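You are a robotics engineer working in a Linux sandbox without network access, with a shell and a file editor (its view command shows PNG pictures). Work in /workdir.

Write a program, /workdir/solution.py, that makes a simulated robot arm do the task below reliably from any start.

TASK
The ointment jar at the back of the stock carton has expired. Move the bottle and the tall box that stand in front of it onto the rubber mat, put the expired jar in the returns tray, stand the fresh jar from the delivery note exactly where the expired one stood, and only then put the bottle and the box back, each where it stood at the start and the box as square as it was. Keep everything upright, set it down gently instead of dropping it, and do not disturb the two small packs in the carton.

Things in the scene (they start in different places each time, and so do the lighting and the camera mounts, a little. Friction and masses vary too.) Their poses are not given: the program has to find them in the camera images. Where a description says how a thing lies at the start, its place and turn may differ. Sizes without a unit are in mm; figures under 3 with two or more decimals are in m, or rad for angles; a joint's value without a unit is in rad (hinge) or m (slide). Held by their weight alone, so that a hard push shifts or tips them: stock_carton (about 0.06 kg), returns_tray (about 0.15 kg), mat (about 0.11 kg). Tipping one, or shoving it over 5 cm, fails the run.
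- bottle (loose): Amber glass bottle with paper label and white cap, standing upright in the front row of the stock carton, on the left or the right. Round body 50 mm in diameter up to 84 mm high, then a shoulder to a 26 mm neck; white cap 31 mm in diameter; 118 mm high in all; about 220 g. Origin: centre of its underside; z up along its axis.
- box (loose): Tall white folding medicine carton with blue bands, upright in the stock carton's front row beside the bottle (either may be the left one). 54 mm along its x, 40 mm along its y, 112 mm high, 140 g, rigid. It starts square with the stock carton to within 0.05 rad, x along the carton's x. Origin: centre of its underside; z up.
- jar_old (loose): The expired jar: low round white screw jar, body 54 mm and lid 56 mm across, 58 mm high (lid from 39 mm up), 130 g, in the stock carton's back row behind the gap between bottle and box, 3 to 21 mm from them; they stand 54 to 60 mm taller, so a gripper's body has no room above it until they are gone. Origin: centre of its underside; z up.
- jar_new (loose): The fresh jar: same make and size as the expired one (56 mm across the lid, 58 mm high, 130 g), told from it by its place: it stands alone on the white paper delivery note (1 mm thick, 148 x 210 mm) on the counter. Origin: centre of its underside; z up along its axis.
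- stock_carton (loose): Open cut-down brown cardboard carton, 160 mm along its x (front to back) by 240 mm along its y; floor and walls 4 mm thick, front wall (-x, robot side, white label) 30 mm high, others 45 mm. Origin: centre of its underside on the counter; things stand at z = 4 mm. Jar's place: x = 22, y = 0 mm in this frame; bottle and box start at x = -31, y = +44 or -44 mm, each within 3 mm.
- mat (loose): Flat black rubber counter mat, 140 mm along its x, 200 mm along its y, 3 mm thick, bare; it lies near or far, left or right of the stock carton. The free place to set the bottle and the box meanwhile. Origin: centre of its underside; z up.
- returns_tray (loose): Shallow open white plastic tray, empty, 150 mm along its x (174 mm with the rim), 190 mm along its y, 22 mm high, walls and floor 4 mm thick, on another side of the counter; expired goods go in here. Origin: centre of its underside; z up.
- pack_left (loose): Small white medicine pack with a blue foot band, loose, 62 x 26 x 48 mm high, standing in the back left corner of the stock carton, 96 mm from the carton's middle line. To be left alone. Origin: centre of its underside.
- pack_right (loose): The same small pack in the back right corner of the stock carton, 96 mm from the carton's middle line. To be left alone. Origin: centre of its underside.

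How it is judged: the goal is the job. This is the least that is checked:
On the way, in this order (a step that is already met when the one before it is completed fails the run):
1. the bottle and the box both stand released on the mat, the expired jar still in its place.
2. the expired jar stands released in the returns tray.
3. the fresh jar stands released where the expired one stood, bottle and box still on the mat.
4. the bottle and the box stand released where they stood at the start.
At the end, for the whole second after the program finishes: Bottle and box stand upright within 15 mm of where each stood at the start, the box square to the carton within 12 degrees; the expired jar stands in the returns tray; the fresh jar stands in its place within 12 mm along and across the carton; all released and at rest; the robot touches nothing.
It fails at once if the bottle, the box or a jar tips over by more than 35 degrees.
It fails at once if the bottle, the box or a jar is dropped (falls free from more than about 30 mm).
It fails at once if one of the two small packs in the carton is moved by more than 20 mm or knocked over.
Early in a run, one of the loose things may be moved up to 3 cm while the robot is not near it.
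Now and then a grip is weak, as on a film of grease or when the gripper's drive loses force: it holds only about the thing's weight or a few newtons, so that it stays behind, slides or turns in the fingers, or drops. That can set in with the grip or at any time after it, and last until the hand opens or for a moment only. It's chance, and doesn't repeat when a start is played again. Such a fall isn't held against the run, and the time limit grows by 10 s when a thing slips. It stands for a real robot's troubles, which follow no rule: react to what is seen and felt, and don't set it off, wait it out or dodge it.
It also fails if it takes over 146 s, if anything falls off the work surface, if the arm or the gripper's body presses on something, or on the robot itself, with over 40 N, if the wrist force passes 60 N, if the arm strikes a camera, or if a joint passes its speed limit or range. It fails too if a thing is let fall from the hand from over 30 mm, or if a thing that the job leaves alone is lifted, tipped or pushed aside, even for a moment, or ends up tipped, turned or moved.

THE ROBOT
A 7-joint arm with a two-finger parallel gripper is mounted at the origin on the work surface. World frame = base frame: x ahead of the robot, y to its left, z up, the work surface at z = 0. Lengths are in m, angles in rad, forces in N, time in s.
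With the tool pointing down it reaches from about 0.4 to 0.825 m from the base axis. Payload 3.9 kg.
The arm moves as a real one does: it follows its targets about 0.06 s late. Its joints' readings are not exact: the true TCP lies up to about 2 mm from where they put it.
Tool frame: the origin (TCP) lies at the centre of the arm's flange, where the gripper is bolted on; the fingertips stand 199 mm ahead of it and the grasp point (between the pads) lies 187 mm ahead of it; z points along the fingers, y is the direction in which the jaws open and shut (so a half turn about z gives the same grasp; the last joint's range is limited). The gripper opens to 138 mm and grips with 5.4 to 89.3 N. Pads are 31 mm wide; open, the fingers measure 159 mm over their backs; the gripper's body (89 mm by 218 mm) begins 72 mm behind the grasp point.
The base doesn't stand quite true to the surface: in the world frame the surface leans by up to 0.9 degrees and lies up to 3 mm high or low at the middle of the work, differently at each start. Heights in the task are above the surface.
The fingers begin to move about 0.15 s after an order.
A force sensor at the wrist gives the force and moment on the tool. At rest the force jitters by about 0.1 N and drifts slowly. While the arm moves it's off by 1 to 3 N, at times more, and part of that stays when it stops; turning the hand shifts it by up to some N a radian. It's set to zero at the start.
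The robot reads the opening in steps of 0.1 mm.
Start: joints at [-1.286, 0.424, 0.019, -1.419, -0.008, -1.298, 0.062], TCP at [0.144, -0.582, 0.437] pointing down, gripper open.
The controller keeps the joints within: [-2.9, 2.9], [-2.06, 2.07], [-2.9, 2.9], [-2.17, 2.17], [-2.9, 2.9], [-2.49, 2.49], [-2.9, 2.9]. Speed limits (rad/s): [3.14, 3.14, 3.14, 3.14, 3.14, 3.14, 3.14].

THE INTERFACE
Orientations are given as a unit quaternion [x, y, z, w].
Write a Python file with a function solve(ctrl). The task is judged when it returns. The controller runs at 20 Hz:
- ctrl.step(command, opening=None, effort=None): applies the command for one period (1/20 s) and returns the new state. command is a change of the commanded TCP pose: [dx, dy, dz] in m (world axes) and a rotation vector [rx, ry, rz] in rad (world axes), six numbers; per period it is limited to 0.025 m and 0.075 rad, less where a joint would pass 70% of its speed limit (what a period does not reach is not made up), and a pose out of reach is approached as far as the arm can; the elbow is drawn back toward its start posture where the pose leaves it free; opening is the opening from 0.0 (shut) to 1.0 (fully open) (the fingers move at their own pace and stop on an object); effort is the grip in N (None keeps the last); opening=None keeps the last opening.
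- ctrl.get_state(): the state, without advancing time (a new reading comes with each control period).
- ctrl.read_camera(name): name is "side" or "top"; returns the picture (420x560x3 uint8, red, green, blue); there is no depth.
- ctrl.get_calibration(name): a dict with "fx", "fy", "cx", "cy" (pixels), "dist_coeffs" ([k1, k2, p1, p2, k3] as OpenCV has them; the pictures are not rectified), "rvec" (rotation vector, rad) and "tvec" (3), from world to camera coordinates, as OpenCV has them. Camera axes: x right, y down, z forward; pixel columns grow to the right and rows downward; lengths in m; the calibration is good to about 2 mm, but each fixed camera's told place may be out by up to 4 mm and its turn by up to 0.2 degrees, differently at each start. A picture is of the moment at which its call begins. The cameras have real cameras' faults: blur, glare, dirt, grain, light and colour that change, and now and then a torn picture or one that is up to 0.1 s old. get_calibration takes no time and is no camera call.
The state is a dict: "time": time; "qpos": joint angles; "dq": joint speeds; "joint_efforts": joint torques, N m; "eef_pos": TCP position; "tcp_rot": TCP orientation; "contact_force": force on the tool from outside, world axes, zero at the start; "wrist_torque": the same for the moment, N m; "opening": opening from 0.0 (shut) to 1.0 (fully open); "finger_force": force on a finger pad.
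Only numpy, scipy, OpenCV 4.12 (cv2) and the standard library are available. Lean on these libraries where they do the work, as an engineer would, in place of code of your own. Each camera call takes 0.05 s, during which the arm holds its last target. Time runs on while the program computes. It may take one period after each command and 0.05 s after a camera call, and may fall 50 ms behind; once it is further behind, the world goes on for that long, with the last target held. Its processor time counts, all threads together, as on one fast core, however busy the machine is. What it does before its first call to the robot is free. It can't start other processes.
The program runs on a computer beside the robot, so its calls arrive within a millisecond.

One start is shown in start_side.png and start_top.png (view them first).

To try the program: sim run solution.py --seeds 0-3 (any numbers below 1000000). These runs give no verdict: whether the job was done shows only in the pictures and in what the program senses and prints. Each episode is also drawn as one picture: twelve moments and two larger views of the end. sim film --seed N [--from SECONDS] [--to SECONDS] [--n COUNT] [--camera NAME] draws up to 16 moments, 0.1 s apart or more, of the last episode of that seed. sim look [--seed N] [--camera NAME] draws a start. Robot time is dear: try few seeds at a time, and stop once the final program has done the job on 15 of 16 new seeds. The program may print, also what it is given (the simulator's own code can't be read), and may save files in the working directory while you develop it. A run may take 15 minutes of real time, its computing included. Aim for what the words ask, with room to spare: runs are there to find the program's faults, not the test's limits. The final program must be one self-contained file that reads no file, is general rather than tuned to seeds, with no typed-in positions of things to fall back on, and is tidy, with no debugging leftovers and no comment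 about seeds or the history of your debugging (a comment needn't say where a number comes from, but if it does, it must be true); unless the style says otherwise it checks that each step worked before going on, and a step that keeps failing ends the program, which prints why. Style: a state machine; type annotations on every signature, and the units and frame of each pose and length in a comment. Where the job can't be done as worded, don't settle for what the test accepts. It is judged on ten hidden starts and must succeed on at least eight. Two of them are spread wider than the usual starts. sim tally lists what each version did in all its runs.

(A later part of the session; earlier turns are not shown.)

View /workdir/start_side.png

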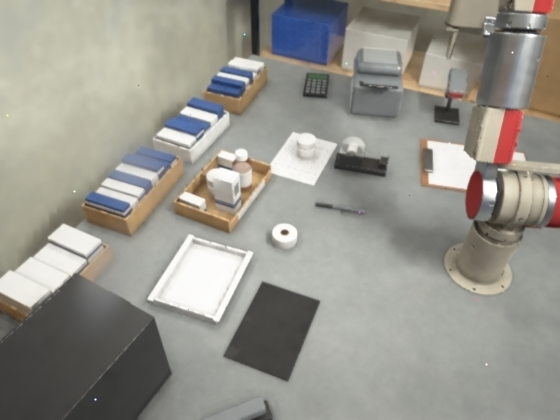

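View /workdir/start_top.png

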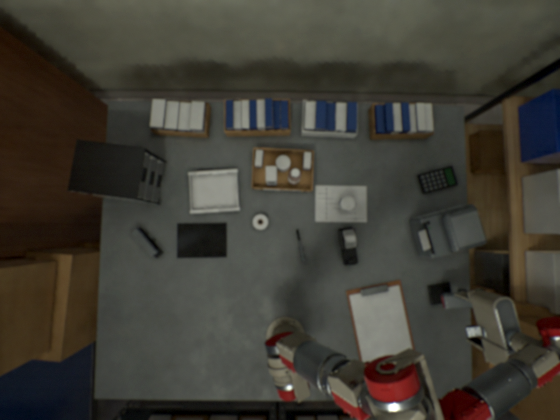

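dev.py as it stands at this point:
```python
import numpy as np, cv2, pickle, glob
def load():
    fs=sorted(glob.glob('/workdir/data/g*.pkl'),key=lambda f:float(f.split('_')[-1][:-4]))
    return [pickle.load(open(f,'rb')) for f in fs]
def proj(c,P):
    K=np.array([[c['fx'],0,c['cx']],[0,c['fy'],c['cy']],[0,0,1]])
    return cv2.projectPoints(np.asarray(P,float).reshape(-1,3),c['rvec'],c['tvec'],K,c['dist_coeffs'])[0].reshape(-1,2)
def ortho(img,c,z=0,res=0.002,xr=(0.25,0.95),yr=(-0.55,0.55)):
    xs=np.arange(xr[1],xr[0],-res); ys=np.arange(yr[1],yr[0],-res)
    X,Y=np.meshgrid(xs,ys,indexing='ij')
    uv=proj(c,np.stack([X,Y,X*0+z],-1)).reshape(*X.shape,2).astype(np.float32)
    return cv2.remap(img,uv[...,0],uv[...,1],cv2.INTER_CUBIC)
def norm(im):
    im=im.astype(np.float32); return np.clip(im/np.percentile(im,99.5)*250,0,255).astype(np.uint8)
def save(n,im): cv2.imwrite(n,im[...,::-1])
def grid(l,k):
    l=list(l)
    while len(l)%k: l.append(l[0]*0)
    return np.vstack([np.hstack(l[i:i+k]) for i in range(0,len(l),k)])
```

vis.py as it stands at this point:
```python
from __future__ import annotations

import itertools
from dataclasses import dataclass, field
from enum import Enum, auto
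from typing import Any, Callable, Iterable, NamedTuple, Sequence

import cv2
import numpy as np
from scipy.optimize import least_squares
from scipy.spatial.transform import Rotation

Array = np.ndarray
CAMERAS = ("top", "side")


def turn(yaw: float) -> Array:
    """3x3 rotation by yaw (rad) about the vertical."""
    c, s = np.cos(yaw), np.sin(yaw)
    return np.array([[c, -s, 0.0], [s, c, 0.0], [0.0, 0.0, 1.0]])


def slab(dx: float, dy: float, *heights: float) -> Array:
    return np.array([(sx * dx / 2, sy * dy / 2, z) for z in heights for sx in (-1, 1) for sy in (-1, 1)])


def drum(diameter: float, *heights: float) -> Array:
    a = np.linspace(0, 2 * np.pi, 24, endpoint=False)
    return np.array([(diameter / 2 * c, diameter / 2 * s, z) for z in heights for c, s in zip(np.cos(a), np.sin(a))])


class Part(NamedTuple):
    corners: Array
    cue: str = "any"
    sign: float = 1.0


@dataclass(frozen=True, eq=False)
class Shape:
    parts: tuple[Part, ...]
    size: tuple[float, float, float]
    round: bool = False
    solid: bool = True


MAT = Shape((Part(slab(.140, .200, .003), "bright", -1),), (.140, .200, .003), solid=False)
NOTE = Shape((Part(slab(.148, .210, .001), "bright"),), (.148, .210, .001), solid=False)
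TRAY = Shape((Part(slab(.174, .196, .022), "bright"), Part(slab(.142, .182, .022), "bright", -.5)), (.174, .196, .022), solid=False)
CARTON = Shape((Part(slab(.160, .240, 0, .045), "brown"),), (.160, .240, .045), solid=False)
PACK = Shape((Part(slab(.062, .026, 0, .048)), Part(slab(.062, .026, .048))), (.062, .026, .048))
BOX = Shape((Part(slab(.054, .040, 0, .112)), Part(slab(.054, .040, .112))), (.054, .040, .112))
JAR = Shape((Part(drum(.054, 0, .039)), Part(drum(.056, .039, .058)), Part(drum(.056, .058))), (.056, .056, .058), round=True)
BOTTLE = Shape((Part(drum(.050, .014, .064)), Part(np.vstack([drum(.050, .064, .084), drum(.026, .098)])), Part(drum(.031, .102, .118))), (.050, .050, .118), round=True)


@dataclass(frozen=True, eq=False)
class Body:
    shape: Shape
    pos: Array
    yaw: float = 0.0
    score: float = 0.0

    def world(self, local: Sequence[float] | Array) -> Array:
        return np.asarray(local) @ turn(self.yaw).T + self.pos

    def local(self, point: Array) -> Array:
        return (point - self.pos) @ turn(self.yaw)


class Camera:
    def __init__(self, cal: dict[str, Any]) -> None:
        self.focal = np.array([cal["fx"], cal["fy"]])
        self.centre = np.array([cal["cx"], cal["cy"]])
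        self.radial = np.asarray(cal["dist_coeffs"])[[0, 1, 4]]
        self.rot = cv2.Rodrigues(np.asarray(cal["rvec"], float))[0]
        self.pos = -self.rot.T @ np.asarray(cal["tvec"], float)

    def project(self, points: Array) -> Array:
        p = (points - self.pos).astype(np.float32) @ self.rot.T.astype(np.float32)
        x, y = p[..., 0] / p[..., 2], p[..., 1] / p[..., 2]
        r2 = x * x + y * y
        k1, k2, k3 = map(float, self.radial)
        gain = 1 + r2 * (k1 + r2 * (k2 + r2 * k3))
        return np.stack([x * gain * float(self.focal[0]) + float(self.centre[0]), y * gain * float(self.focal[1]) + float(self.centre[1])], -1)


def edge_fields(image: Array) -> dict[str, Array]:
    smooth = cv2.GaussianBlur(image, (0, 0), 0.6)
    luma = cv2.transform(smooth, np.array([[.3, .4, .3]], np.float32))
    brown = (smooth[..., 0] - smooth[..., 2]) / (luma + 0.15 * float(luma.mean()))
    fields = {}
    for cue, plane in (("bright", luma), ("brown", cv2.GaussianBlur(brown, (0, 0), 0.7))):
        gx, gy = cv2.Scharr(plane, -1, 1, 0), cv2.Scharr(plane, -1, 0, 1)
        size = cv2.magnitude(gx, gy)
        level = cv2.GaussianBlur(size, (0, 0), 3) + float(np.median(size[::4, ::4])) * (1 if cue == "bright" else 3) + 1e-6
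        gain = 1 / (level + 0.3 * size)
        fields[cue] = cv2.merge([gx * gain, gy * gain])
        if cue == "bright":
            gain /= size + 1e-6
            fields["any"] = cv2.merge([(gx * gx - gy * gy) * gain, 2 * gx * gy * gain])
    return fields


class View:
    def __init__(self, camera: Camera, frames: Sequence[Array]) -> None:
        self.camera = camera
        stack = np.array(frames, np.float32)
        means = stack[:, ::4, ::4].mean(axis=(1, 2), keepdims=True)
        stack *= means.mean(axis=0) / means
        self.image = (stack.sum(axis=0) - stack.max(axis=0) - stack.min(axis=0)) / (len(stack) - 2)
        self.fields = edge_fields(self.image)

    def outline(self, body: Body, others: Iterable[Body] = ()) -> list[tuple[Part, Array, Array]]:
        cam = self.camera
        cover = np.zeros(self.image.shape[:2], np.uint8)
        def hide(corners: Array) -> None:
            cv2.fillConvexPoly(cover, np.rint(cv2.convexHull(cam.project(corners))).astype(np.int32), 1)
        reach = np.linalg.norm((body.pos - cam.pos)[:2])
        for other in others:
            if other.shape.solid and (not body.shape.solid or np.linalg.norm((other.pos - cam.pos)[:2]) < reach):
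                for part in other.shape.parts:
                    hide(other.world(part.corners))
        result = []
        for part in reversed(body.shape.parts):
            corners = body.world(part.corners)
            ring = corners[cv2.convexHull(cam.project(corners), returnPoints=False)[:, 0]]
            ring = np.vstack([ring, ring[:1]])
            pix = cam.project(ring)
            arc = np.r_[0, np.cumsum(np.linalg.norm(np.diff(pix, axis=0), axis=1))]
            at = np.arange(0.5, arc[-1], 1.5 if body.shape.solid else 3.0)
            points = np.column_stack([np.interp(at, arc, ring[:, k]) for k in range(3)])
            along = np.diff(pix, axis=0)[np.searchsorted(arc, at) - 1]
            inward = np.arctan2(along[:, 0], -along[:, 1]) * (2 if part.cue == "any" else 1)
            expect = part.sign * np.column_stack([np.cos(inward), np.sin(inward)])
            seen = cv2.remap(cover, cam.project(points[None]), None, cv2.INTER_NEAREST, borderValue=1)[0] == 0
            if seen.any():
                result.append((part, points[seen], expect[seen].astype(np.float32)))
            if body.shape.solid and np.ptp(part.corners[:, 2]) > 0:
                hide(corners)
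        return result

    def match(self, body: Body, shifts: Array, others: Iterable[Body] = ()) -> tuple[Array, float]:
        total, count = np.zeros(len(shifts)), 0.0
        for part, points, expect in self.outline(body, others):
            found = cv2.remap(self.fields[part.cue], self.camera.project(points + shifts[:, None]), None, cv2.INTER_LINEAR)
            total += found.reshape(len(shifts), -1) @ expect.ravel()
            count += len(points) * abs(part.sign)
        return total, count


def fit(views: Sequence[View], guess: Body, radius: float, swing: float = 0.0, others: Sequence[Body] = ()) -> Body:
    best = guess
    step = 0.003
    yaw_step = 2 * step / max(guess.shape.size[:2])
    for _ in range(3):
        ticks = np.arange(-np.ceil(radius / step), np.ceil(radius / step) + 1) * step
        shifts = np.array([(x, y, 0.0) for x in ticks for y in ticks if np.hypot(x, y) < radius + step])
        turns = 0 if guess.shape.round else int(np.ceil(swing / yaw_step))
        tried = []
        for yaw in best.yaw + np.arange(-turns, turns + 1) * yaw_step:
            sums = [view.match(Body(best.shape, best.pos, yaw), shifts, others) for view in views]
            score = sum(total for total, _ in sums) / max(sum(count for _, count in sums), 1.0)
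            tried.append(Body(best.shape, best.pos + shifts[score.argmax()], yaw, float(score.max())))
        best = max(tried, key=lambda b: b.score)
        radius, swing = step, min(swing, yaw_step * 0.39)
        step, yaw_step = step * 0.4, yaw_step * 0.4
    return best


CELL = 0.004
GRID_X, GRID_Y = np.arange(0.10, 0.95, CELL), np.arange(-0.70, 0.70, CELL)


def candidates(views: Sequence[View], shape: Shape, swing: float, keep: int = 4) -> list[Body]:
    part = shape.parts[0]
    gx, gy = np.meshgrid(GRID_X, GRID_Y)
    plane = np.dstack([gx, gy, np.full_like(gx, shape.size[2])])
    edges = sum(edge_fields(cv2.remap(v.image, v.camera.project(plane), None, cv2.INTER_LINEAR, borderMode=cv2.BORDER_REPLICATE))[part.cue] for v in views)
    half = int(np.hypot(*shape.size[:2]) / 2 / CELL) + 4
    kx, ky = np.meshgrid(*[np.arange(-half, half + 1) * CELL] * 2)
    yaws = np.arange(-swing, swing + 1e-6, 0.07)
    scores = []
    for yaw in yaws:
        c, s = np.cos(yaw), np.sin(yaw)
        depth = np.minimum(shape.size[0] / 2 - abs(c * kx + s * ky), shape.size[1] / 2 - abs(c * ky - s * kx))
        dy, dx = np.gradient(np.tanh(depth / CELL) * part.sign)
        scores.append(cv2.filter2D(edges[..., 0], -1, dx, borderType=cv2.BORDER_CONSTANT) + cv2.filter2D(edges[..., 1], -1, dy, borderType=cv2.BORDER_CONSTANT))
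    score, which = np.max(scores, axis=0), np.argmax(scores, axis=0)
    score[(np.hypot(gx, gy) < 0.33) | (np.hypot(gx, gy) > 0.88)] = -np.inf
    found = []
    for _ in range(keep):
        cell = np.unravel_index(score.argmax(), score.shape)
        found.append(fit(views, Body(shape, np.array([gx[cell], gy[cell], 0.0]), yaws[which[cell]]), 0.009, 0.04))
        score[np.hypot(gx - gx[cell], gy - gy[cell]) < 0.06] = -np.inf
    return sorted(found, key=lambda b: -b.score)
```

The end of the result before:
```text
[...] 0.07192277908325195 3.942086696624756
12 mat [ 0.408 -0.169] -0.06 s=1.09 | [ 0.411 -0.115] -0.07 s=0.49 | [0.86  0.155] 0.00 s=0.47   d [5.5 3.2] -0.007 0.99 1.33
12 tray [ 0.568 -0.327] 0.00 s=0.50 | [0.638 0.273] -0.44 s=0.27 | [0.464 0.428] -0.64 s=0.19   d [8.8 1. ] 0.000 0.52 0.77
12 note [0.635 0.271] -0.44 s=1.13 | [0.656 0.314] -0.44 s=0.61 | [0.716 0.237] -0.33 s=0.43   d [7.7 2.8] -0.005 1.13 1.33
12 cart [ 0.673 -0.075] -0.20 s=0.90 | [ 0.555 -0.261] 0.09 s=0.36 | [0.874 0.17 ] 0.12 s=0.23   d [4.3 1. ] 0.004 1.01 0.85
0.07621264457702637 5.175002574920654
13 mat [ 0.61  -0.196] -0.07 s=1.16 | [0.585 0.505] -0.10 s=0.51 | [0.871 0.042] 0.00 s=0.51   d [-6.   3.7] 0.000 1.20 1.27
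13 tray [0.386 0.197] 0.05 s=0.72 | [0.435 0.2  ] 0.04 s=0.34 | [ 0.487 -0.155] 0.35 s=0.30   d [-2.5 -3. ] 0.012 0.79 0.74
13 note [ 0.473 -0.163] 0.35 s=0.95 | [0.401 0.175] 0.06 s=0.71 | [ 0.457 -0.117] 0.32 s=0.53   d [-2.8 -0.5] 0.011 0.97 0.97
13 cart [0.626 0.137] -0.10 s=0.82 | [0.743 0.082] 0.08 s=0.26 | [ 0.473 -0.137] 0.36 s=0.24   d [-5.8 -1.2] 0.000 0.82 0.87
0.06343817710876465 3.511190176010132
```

```bash
cd /workdir; cat >> vis.py <<'E'


def align(views: Sequence[View], marks: Sequence[Body]) -> None:
    middle = np.mean([m.pos for m in marks], axis=0)
    lift = np.array([[0, 0, m.shape.size[2] / 2] for m in marks])
    seen = [np.array([fit([v], m, 0.012, 0.02).pos for m in marks]) + lift for v in views]
    told = [(v.camera.rot, v.camera.pos) for v in views]
    spread = np.array([0.001 if m.shape in (MAT, NOTE) else 0.0025 for m in marks])[:, None]

    def corrected(u: Array) -> list[tuple[Array, Array]]:
        lean = Rotation.from_rotvec([0.006 * u[0], 0.006 * u[1], 0]).as_matrix()
        return [(rot @ Rotation.from_rotvec(0.0015 * e[:3]).as_matrix() @ lean.T,
                 lean @ (pos + 0.002 * e[3:] - middle) + middle + [0, 0, 0.0018 * u[2]])
                for (rot, pos), e in zip(told, u[3:].reshape(-1, 6))]

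    def misfit(u: Array) -> Array:
        spots = []
        for points, (rot, pos), (new_rot, new_pos) in zip(seen, told, corrected(u)):
            rays = (points - pos) @ rot.T @ new_rot
            spots.append(new_pos + rays * (points[:, 2:] - new_pos[2]) / rays[:, 2:])
        gap = (spots[0] - spots[1])[:, :2] / spread
        return np.r_[u, (gap / (1 + (gap / 2) ** 2) ** 0.25).ravel()]

    u = least_squares(misfit, np.zeros(15), ftol=1e-3).x
    print('align',u[:3],misfit(u)[15:])
    for view, (rot, pos) in zip(views, corrected(u)):
        view.camera.rot, view.camera.pos = rot, pos


def stocked(carton: Body, side: float) -> dict[str, Body]:
    places = {"bottle": (BOTTLE, -.031, .044 * side), "box": (BOX, -.031, -.044 * side), "jar_old": (JAR, .022, 0.0),
              "pack_left": (PACK, .040, .096), "pack_right": (PACK, .040, -.096)}
    return {name: Body(shape, carton.world([x, y, .004]), carton.yaw) for name, (shape, x, y) in places.items()}
E
cat >> dev.py <<'E'
def overlay(V,bodies,centre,hs=(45,60),size=480):
    out=[]
    for v,h in zip(V,hs):
        u,w=v.camera.project(np.asarray(centre,float)).astype(int)
        im=np.pad(v.image,((100,100),(100,100),(0,0)))[w-h+100:w+h+100,u-h+100:u+h+100]
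        im=cv2.resize(norm(im),(size,size),interpolation=cv2.INTER_CUBIC); k=size/2/h
        for b in bodies:
            for part,pts,ex in v.outline(b,[o for o in bodies if o is not b]):
                for p in v.camera.project(pts):
                    cv2.circle(im,(int((p[0]-u+h+.5)*k),int((p[1]-w+h+.5)*k)),1,(255,0,0),-1)
        out.append(im)
    return out
E
cat > t2.py <<'E'
from dev import *
from vis import *
import time
cv2.setNumThreads(1)
np.set_printoptions(precision=1,suppress=True,linewidth=200)
L=[];L2=[]
for k,d in enumerate(load()):
    V=[View(Camera(d[n+'_cal']),d[n]) for n in CAMERAS]
    M=[candidates(V,s,sw,1)[0] for s,sw in ((MAT,.56),(TRAY,.56),(NOTE,1.54),(CARTON,.56))]
    align(V,M)
    M=[fit(V,m,.009,.03) for m in M]
    c=M[3];res=[]
    for side in(1,-1):
        S=stocked(c,side)
        S={n:fit(V,b,.009,.05,[o for o in S.values() if o is not b]) for n,b in S.items()}
        res.append((S['box'].score+S['bottle'].score,S))
    print(k,[round(m.score,2) for m in M],[round(r[0],2) for r in res])
    S=max(res,key=lambda r:r[0])[1]
    print('   ',' '.join(f"{n} {c.local(b.pos)[:2]*1000} {b.yaw-c.yaw:.2f} s{b.score:.2f}" for n,b in S.items()))
    j=fit(V,Body(JAR,M[2].pos+[0,0,.001]),.08)
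    js=[fit([v],Body(JAR,M[2].pos+[0,0,.001]),.08) for v in V]
    print('    new',M[2].local(j.pos)[:2]*1000,round(j.score,2),[((b.pos-j.pos)[:2]*1000,round(b.score,2)) for b in js])
    L+=overlay(V,[c,*S.values()],c.pos+[0,0,.04]);L2+=overlay(V,[j],j.pos+[0,0,.03],(25,35),300)
save('z.png',grid([L[i] for k in(0,1,5,8,9,12) for i in(2*k,2*k+1)],4));save('z2.png',grid(L2,6))
E
python3 t2.py
```

View /workdir/z.png

View /workdir/z2.png

```text
align [-1.2  0.6  0.1] [ 0.1 -0.9 -0.2  0.8 -0.1  0.5  1.6  0.3]
0 [1.26, 0.8, 1.21, 0.89] [0.68, 1.32]
    bottle [-28.4 -41.7] 0.00 s0.57 box [-31.3  45.8] 0.02 s0.74 jar_old [21.3  1.1] 0.00 s0.92 pack_left [37.9 97.4] -0.02 s0.81 pack_right [ 37.8 -95.2] 0.06 s0.86
    new [-1.  -9.6] 0.69 [(array([ 0. , -1.7]), 0.59), (array([0. , 0.5]), 0.78)]
align [ 0.1 -0.3 -0.3] [ 0.1 -0.1 -0.6  0.7  0.2 -0.2 -0.1  0.6]
1 [1.26, 0.76, 1.28, 0.92] [1.53, 0.74]
    bottle [-34.3  50. ] 0.00 s0.64 box [-33.9 -43. ] 0.05 s0.89 jar_old [19.5  3. ] 0.00 s0.77 pack_left [33.5 96.7] 0.05 s0.81 pack_right [ 34.8 -93.8] 0.02 s0.77
    new [ 4.2 26.2] 0.57 [(array([ 1.1, -0.2]), 0.64), (array([-2.9,  0.2]), 0.54)]
align [-0.4  0.5  0.2] [ 0.2 -0.2  0.4 -0.8 -0.2  0.1 -0.2  0.9]
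2 [1.27, 0.75, 1.26, 0.88] [0.77, 1.41]
    bottle [-31.2 -42.1] 0.00 s0.71 box [-34.5  45.8] -0.07 s0.69 jar_old [22.2  1.2] 0.00 s1.02 pack_left [38.3 96.8] -0.02 s0.83 pack_right [ 36.4 -94.7] -0.02 s0.97
    new [-10.5  14.5] 0.43 [(array([-33.5, -39.5]), 0.59), (array([0., 0.]), 0.55)]
align [-1.3 -0.2  0.3] [ 0.3 -0.4 -0.3 -0.5 -0.1  0.2 -0.5  0.9]
3 [1.27, 0.83, 1.23, 0.83] [0.72, 1.26]
    bottle [-33.  -43.2] 0.00 s0.56 box [-32.   46.9] -0.02 s0.70 jar_old [21.1  1.1] 0.00 s1.08 pack_left [36.7 97.3] 0.00 s0.80 pack_right [ 38.5 -94.4] -0.06 s0.81
    new [ 5.4 -5.1] 0.74 [(array([0.5, 0.5]), 0.94), (array([-0.5,  0. ]), 0.64)]
align [-0.4 -0.7  0.1] [-0.1 -0.9  0.6 -0.3 -1.   1.4  2.2 -0.5]
4 [1.22, 0.73, 1.2, 0.75] [0.71, 1.46]
    bottle [-31. -44.] 0.00 s0.65 box [-31.   41.4] 0.00 s0.81 jar_old [22.1 -0.5] 0.00 s0.95 pack_left [34.9 96.3] 0.02 s0.76 pack_right [ 36.8 -95.4] -0.02 s0.87
    new [-7.5 26.4] 0.54 [(array([ 1.3, -3.2]), 0.48), (array([-0.7,  1.8]), 0.64)]
align [-1.6  0.1 -0.1] [ 0.7  0.  -0.9 -1.5 -0.8  0.5  0.9 -0. ]
5 [1.34, 0.76, 1.13, 0.91] [0.64, 1.31]
    bottle [-31.8 -42.8] 0.00 s0.73 box [-28.3  42. ] -0.05 s0.59 jar_old [23.3 -1.1] 0.00 s0.90 pack_left [38.2 95.8] 0.00 s0.72 pack_right [ 38.2 -95. ] 0.02 s0.86
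    new [-7.3 18.9] 0.37 [(array([ 10.7, -47.5]), 0.54), (array([0., 0.]), 0.29)]
align [-0.7  1.  -0. ] [-0.3  0.3  0.  -1.3  0.6 -0.2 -1.9  0.8]
6 [1.3, 0.74, 1.2, 0.79] [1.24, 0.84]
    bottle [-32.7  43.3] 0.00 s0.59 box [-36.2 -40.3] -0.03 s0.65 jar_old [20.   2.3] 0.00 s0.95 pack_left [35.7 96.8] 0.04 s0.77 pack_right [ 34.6 -94.7] 0.02 s0.84
    new [  7.3 -17.2] 0.43 [(array([-48., -18.]), 0.66), (array([  5.3, -21.7]), 0.35)]
align [-0.2  0.3 -0.1] [-0.2 -0.3 -0.3 -0.4  0.7  0.3 -0.2  0.9]
7 [1.26, 0.68, 0.97, 0.94] [0.72, 1.46]
    bottle [-34.8 -46.6] 0.00 s0.64 box [-34.9  42.1] 0.00 s0.81 jar_old [20.9 -3.4] 0.00 s0.89 pack_left [37.  95.8] 0.00 s0.76 pack_right [ 37.4 -96.9] 0.00 s0.89
    new [-14.6  -6.5] 0.53 [(array([-1.2, -1.3]), 0.78), (array([0. , 0.5]), 0.42)]
align [-0.2 -0.5 -0.1] [ 0.7 -0.5 -0.8 -0.4 -0.8  0.6  0.4  0.4]
8 [1.24, 0.79, 1.12, 0.82] [1.41, 0.82]
    bottle [-30.9  42.2] 0.00 s0.64 box [-33.4 -42.3] 0.02 s0.77 jar_old [23.1  1.3] 0.00 s1.02 pack_left [39.5 96.7] 0.04 s0.80 pack_right [ 36.9 -95. ] 0.07 s0.91
    new [-1.1  2.8] 0.68 [(array([-0.6,  0. ]), 0.88), (array([ 1.2, -0.2]), 0.54)]
align [ 1.1 -0.1  0.6] [ 2.  -0.6  0.6 -1.6 -1.6  0.2  0.1  2.9]
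9 [1.28, 0.63, 0.97, 0.54] [0.65, 0.67]
    bottle [-39.5 -31.2] 0.00 s0.27 box [-33.7  56.3] 0.05 s0.40 jar_old [17.8 14.7] 0.00 s0.14 pack_left [38.9 91.3] 0.00 s0.36 pack_right [ 35.7 -96.7] 0.04 s0.46
    new [-16.5 -21.6] 0.55 [(array([-17.4, -52.6]), 0.35), (array([-0.2,  0.7]), 0.79)]
align [-0.7 -0.5  0.3] [-0.3 -0.1  0.  -0.4 -0.   0.4  1.1 -0.7]
10 [1.26, 0.81, 1.25, 0.92] [1.54, 0.83]
    bottle [-32.7  47.5] 0.00 s0.72 box [-34.3 -42.2] 0.02 s0.81 jar_old [21.1  1.1] 0.00 s0.91 pack_left [35.4 98.4] 0.02 s0.79 pack_right [ 35.8 -96.6] 0.04 s0.81
    new [ -9.  -20.5] 0.71 [(array([0.5, 0.5]), 0.64), (array([-0.5,  0. ]), 0.75)]
align [1.5 0.8 0.1] [ 1.2 -0.1  0.1 -0.4 -1.2 -0.1 -0.2  0.6]
11 [1.28, 0.8, 1.24, 0.92] [0.64, 1.3]
    bottle [-32.3 -43.4] 0.00 s0.59 box [-30.5  45.9] -0.06 s0.71 jar_old [23.3 -0.3] 0.00 s0.98 pack_left [35.8 96. ] -0.02 s0.79 pack_right [ 35.1 -95.3] 0.00 s0.90
    new [-24.7  66.2] 0.53 [(array([4.2, 0. ]), 0.65), (array([ 17.5, -50. ]), 0.6)]
align [-0.   0.5  0. ] [ 0.4 -0.3 -0.9  0.5 -0.9 -0.2  0.9  0.4]
12 [1.18, 0.63, 1.25, 0.91] [0.69, 1.19]
    bottle [-30.9 -44.5] 0.00 s0.53 box [-31.8  44.6] -0.02 s0.66 jar_old [22.8 -0.6] 0.00 s0.99 pack_left [37.7 96. ] 0.00 s0.73 pack_right [ 38.7 -95.5] -0.02 s0.78
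    new [ -3.2 -20.1] 0.65 [(array([ 0.7, -1.7]), 0.52), (array([0., 0.]), 0.73)]
align [-0.6 -1.1 -0. ] [ 1.2 -1.5 -0.2  0.4 -1.1  1.1  0.6  0.4]
13 [1.24, 0.77, 0.97, 0.85] [1.36, 0.67]
    bottle [-28.3  42.5] 0.00 s0.58 box [-36.  -42.7] -0.06 s0.78 jar_old [20.6  1.6] 0.00 s1.00 pack_left [34.3 98. ] 0.00 s0.81 pack_right [ 37.4 -95. ] -0.02 s0.87
    new [  2.  -25.8] 0.8 [(array([ 0. , -2.2]), 0.85), (array([0. , 0.2]), 0.78)]
```

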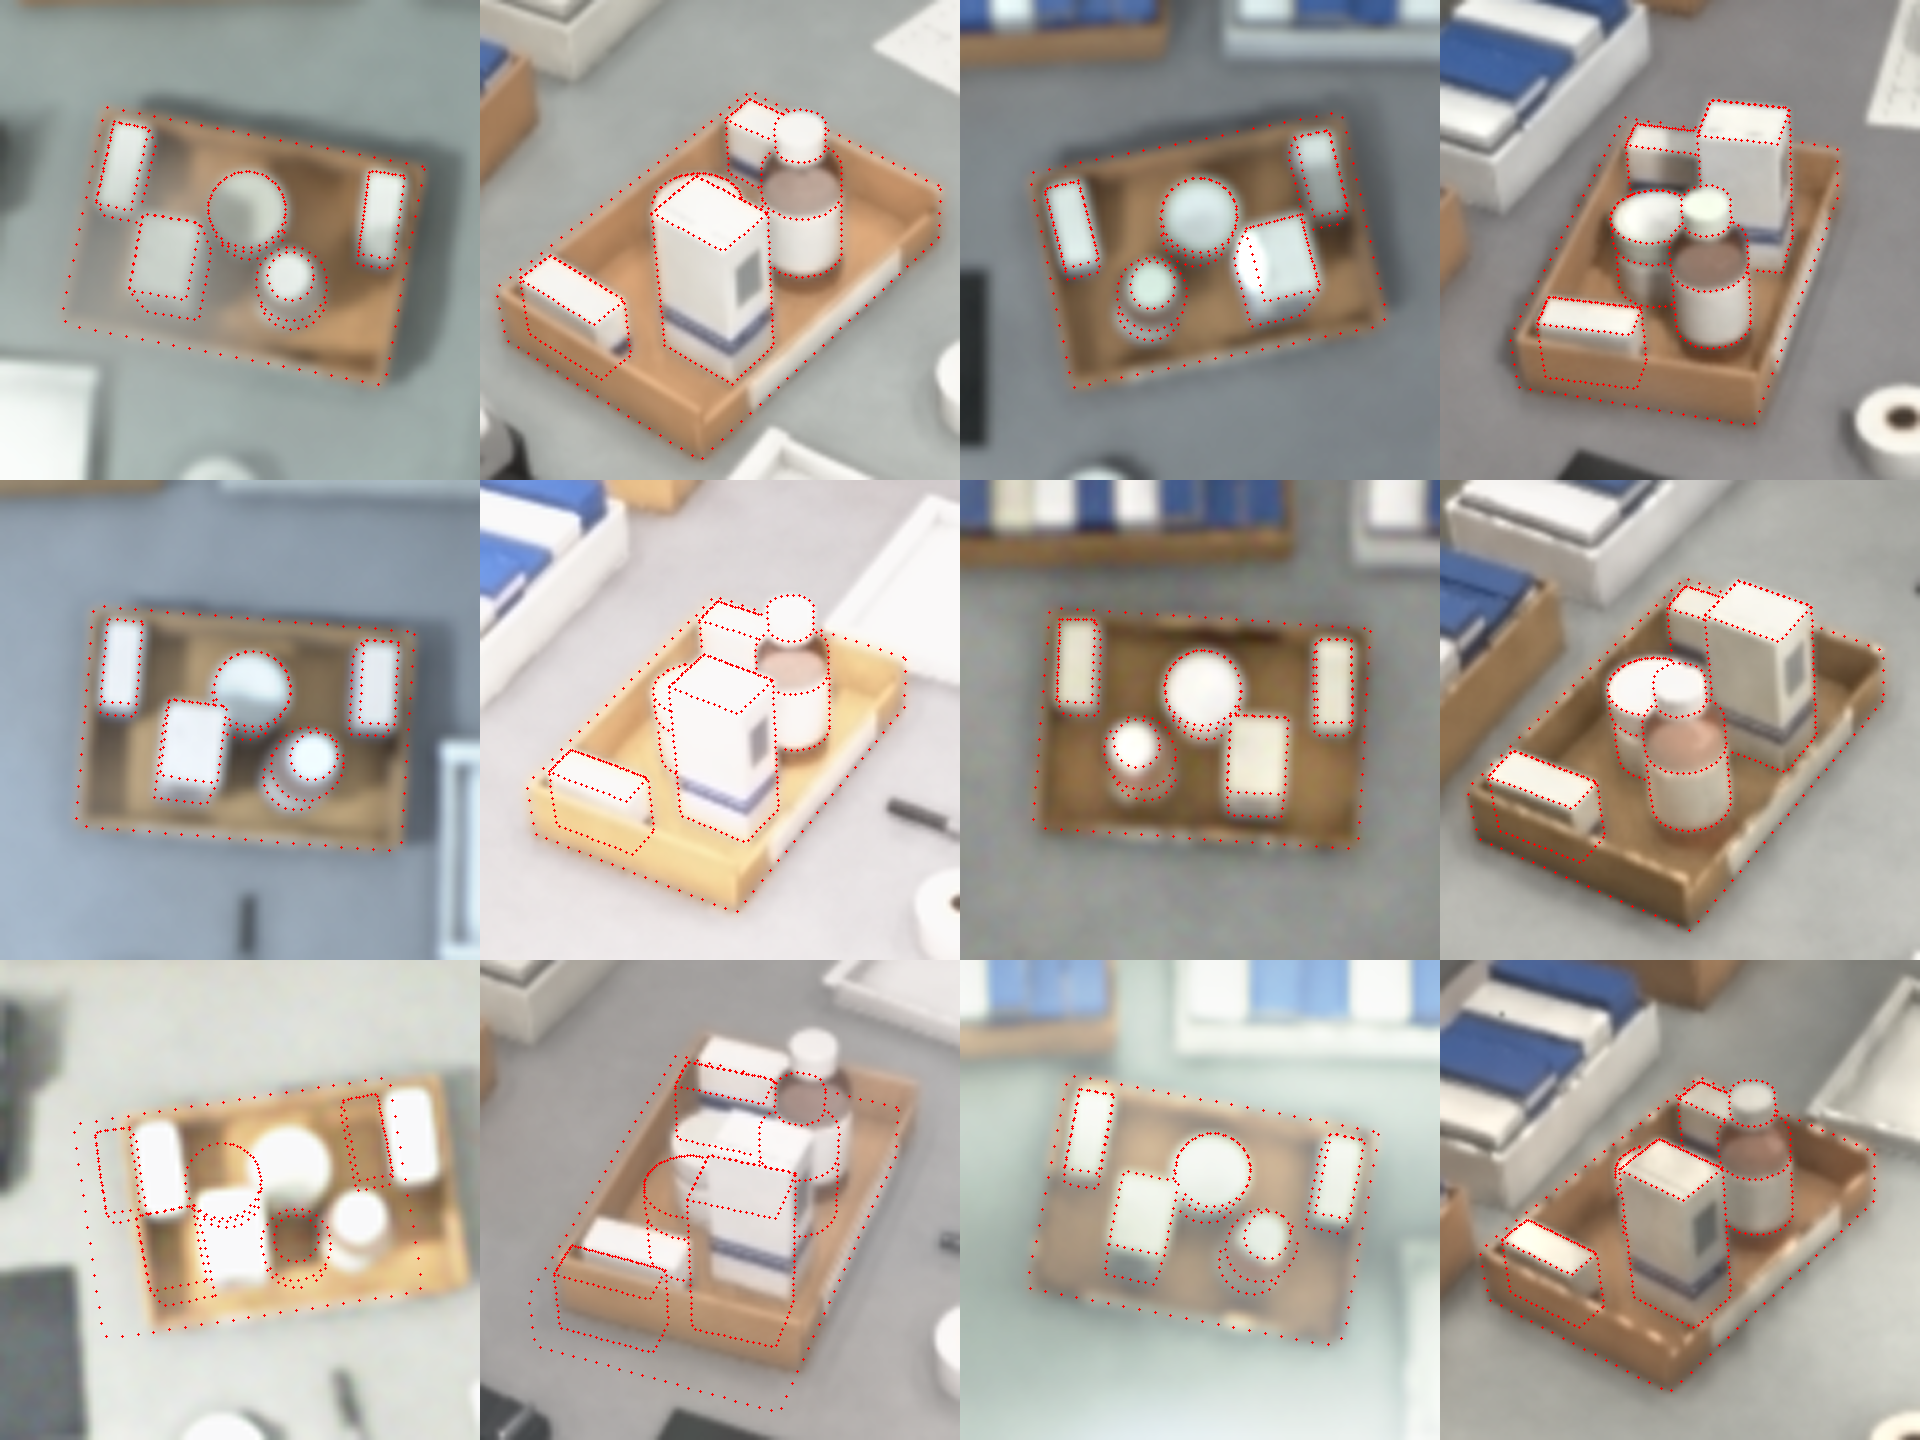

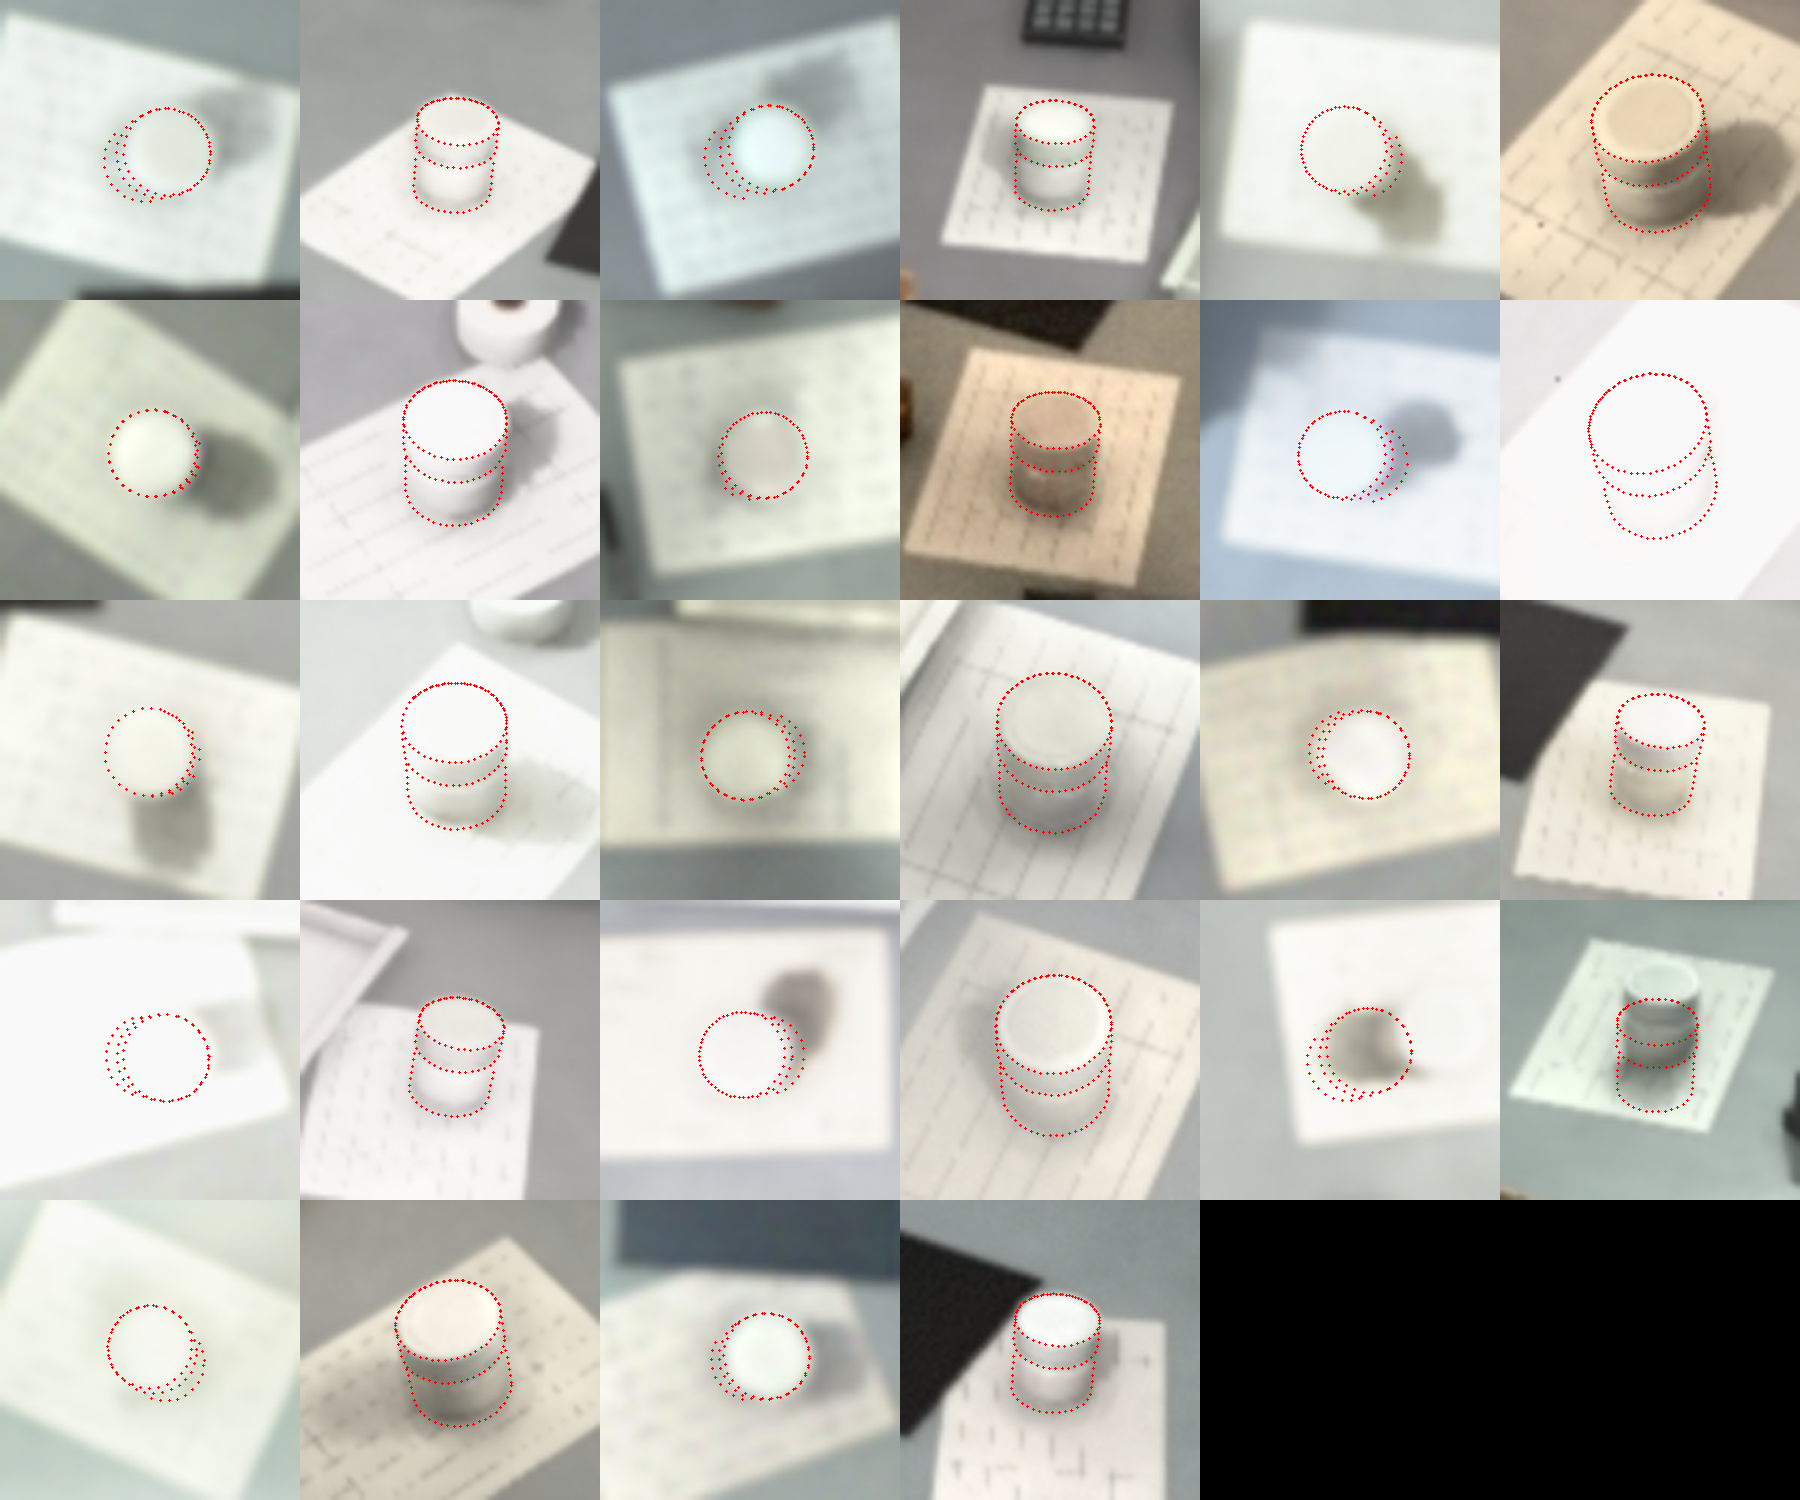

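```bash
cd /workdir; python3 - <<'E'
s=open('vis.py').read()
s=s.replace('''CARTON = Shape((Part(slab(.160, .240, 0, .045), "brown"),)''','''CARTON = Shape((Part(slab(.160, .240, 0, .045), "brown"), *(Part(slab(.062, .026, .052) + [.037, y, 0], "bright") for y in (-.096, .096)))''')
s=s.replace('''JAR = Shape((Part(drum(.054, 0, .039)), Part(drum(.056, .039, .058)), Part(drum(.056, .058))),''','''JAR = Shape((Part(drum(.054, 0, .039)), Part(drum(.056, .039, .058)), Part(drum(.056, .058)), Part(drum(.056, .058), "bright", 0.7)),''')
a=s.index('def candidates'); b=s.index('def align')
s=s[:a]+'''def candidates(views: Sequence[View], shape: Shape, swing: float, keep: int = 3) -> list[Body]:
    gx, gy = np.meshgrid(GRID_X, GRID_Y)
    plane = np.dstack([gx, gy, np.full_like(gx, shape.size[2])])
    fields = [edge_fields(cv2.remap(v.image, v.camera.project(plane), None, cv2.INTER_LINEAR, borderMode=cv2.BORDER_REPLICATE)) for v in views]
    edges = {part.cue: cv2.split(sum(f[part.cue] for f in fields)) for part in shape.parts}
    half = int(np.hypot(*shape.size[:2]) / 2 / CELL) + 4
    window = np.dstack(np.meshgrid(*[np.arange(-half, half + 1) * CELL] * 2))
    yaws = np.arange(-swing, swing + 1e-6, 0.08)
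    scores = np.zeros((len(yaws), *gx.shape), np.float32)
    for score, yaw in zip(scores, yaws):
        local = window @ turn(yaw)[:2, :2]
        for cue, planes in edges.items():
            sketch = 0.0
            for part in (p for p in shape.parts if p.cue == cue):
                depth = np.minimum(local - part.corners.min(axis=0)[:2], part.corners.max(axis=0)[:2] - local)
                sketch += part.sign * np.tanh(np.minimum(depth[..., 0], depth[..., 1]) / CELL)
            for component, kernel in zip(planes, np.gradient(sketch)[::-1]):
                score += cv2.filter2D(component, -1, kernel, borderType=cv2.BORDER_CONSTANT)
    score, which = scores.max(axis=0), scores.argmax(axis=0)
    score[(np.hypot(gx, gy) < 0.33) | (np.hypot(gx, gy) > 0.88)] = -np.inf
    found = []
    for _ in range(keep):
        cell = np.unravel_index(score.argmax(), score.shape)
        found.append(fit(views, Body(shape, np.array([gx[cell], gy[cell], 0.0]), yaws[which[cell]]), 0.009, 0.04, levels=1))
        score[np.hypot(gx - gx[cell], gy - gy[cell]) < 0.04] = -np.inf
    return sorted(found, key=lambda b: -b.score)


'''+s[b:]
s=s.replace("others: Sequence[Body] = ()) -> Body:\n    best","others: Sequence[Body] = (), levels: int = 3) -> Body:\n    best").replace("for _ in range(3):","for _ in range(levels):")
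s=s.replace("PACK, .040","PACK, .037")
open('vis.py','w').write(s)
E
cat > t3.py <<'E'
from dev import *
from vis import *
import vis,time
cv2.setNumThreads(1)
np.set_printoptions(precision=1,suppress=True,linewidth=200)
for k,d in enumerate(load()):
    t=time.process_time()
    V=[View(Camera(d[n+'_cal']),d[n]) for n in CAMERAS]
    C=[candidates(V,s,sw,3) for s,sw in ((MAT,.56),(TRAY,.56),(NOTE,1.52),(CARTON,.56))]
    M=[c[0] for c in C]
    t1=time.process_time()
    align(V,M)
    M=[fit(V,m,.009,.03) for m in M]
    print(k,[[round(m.score,2) for m in c[:2]] for c in C],round(t1-t,2),round(time.process_time()-t1,2))
    g=Body(JAR,M[2].pos+[0,0,.001])
    ticks=np.arange(-.075,.0751,.002);sh=np.array([(x,y,0) for x in ticks for y in ticks])
    r=[v.match(g,sh) for v in V]; sc=sum(a for a,b in r)/sum(b for a,b in r)
    i=sc.argmax(); far=np.linalg.norm(sh-sh[i],axis=1)>.012; j=np.where(far,sc,-9).argmax()
    print('    jar',(sh[i]@turn(M[2].yaw))[:2]*1000,round(sc[i],2),'2nd',(sh[j]-sh[i])[:2]*1000,round(sc[j],2))
E
python3 t3.py | grep -v align
```

```text
0 [[1.13, 0.59], [0.72, 0.44], [1.1, 0.66], [0.86, 0.32]] 10.83 0.21
    jar [-0.6 -9.5] 0.73 2nd [  0. -12.] 0.32
1 [[1.22, 0.62], [0.68, 0.42], [1.23, 0.69], [0.9, 0.36]] 4.13 0.14
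    jar [ 5.  26.6] 0.63 2nd [ -2. -12.] 0.44
2 [[1.23, 0.6], [0.65, 0.39], [1.23, 0.74], [0.92, 0.28]] 3.35 0.15
    jar [-10.5  14. ] 0.48 2nd [-34. -44.] 0.23
3 [[1.14, 0.59], [0.62, 0.44], [1.16, 0.8], [0.86, 0.34]] 3.84 0.16
    jar [ 4.6 -5.3] 0.79 2nd [ 8. 10.] 0.32
4 [[1.14, 0.55], [0.68, 0.37], [1.12, 0.64], [0.77, 0.26]] 3.47 0.14
    jar [-6.6 26.5] 0.45 2nd [-36. -44.] 0.3
5 [[1.3, 0.64], [0.69, 0.44], [1.08, 0.69], [0.88, 0.3]] 3.39 0.15
    jar [-8.3 19.9] 0.37 2nd [-50. -60.] 0.24
6 [[1.25, 0.61], [0.68, 0.42], [1.15, 0.63], [0.81, 0.24]] 3.51 0.13
    jar [  7.3 -17.8] 0.46 2nd [-56. -10.] 0.29
7 [[1.23, 0.57], [0.64, 0.42], [0.92, 0.67], [0.96, 0.3]] 3.67 0.23
    jar [-15.3  -6.2] 0.52 2nd [  2. -12.] 0.27
8 [[1.22, 0.64], [0.72, 0.38], [1.09, 0.59], [0.86, 0.28]] 3.78 0.3
    jar [-0.3  3.1] 0.71 2nd [ -4. -12.] 0.38
9 [[1.05, 0.52], [0.43, 0.35], [0.89, 0.81], [0.69, 0.38]] 3.78 0.2
    jar [-16.3 -22. ] 0.57 2nd [-50.  96.] 0.29
10 [[1.17, 0.6], [0.7, 0.42], [1.21, 0.74], [0.81, 0.37]] 3.82 0.15
    jar [ -8.2 -20.6] 0.74 2nd [-8. 14.] 0.25
11 [[1.19, 0.64], [0.75, 0.43], [1.09, 0.59], [0.93, 0.31]] 4.02 0.25
    jar [-15.2  15. ] 0.52 2nd [  8. -10.] 0.33
12 [[1.07, 0.48], [0.5, 0.3], [1.12, 0.58], [0.88, 0.18]] 3.7 0.17
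    jar [ -2.7 -20.1] 0.7 2nd [  0. -12.] 0.34
13 [[1.15, 0.57], [0.7, 0.42], [0.91, 0.7], [0.83, 0.26]] 3.89 0.15
    jar [  2.4 -25.4] 0.86 2nd [-80.  86.] 0.38
```

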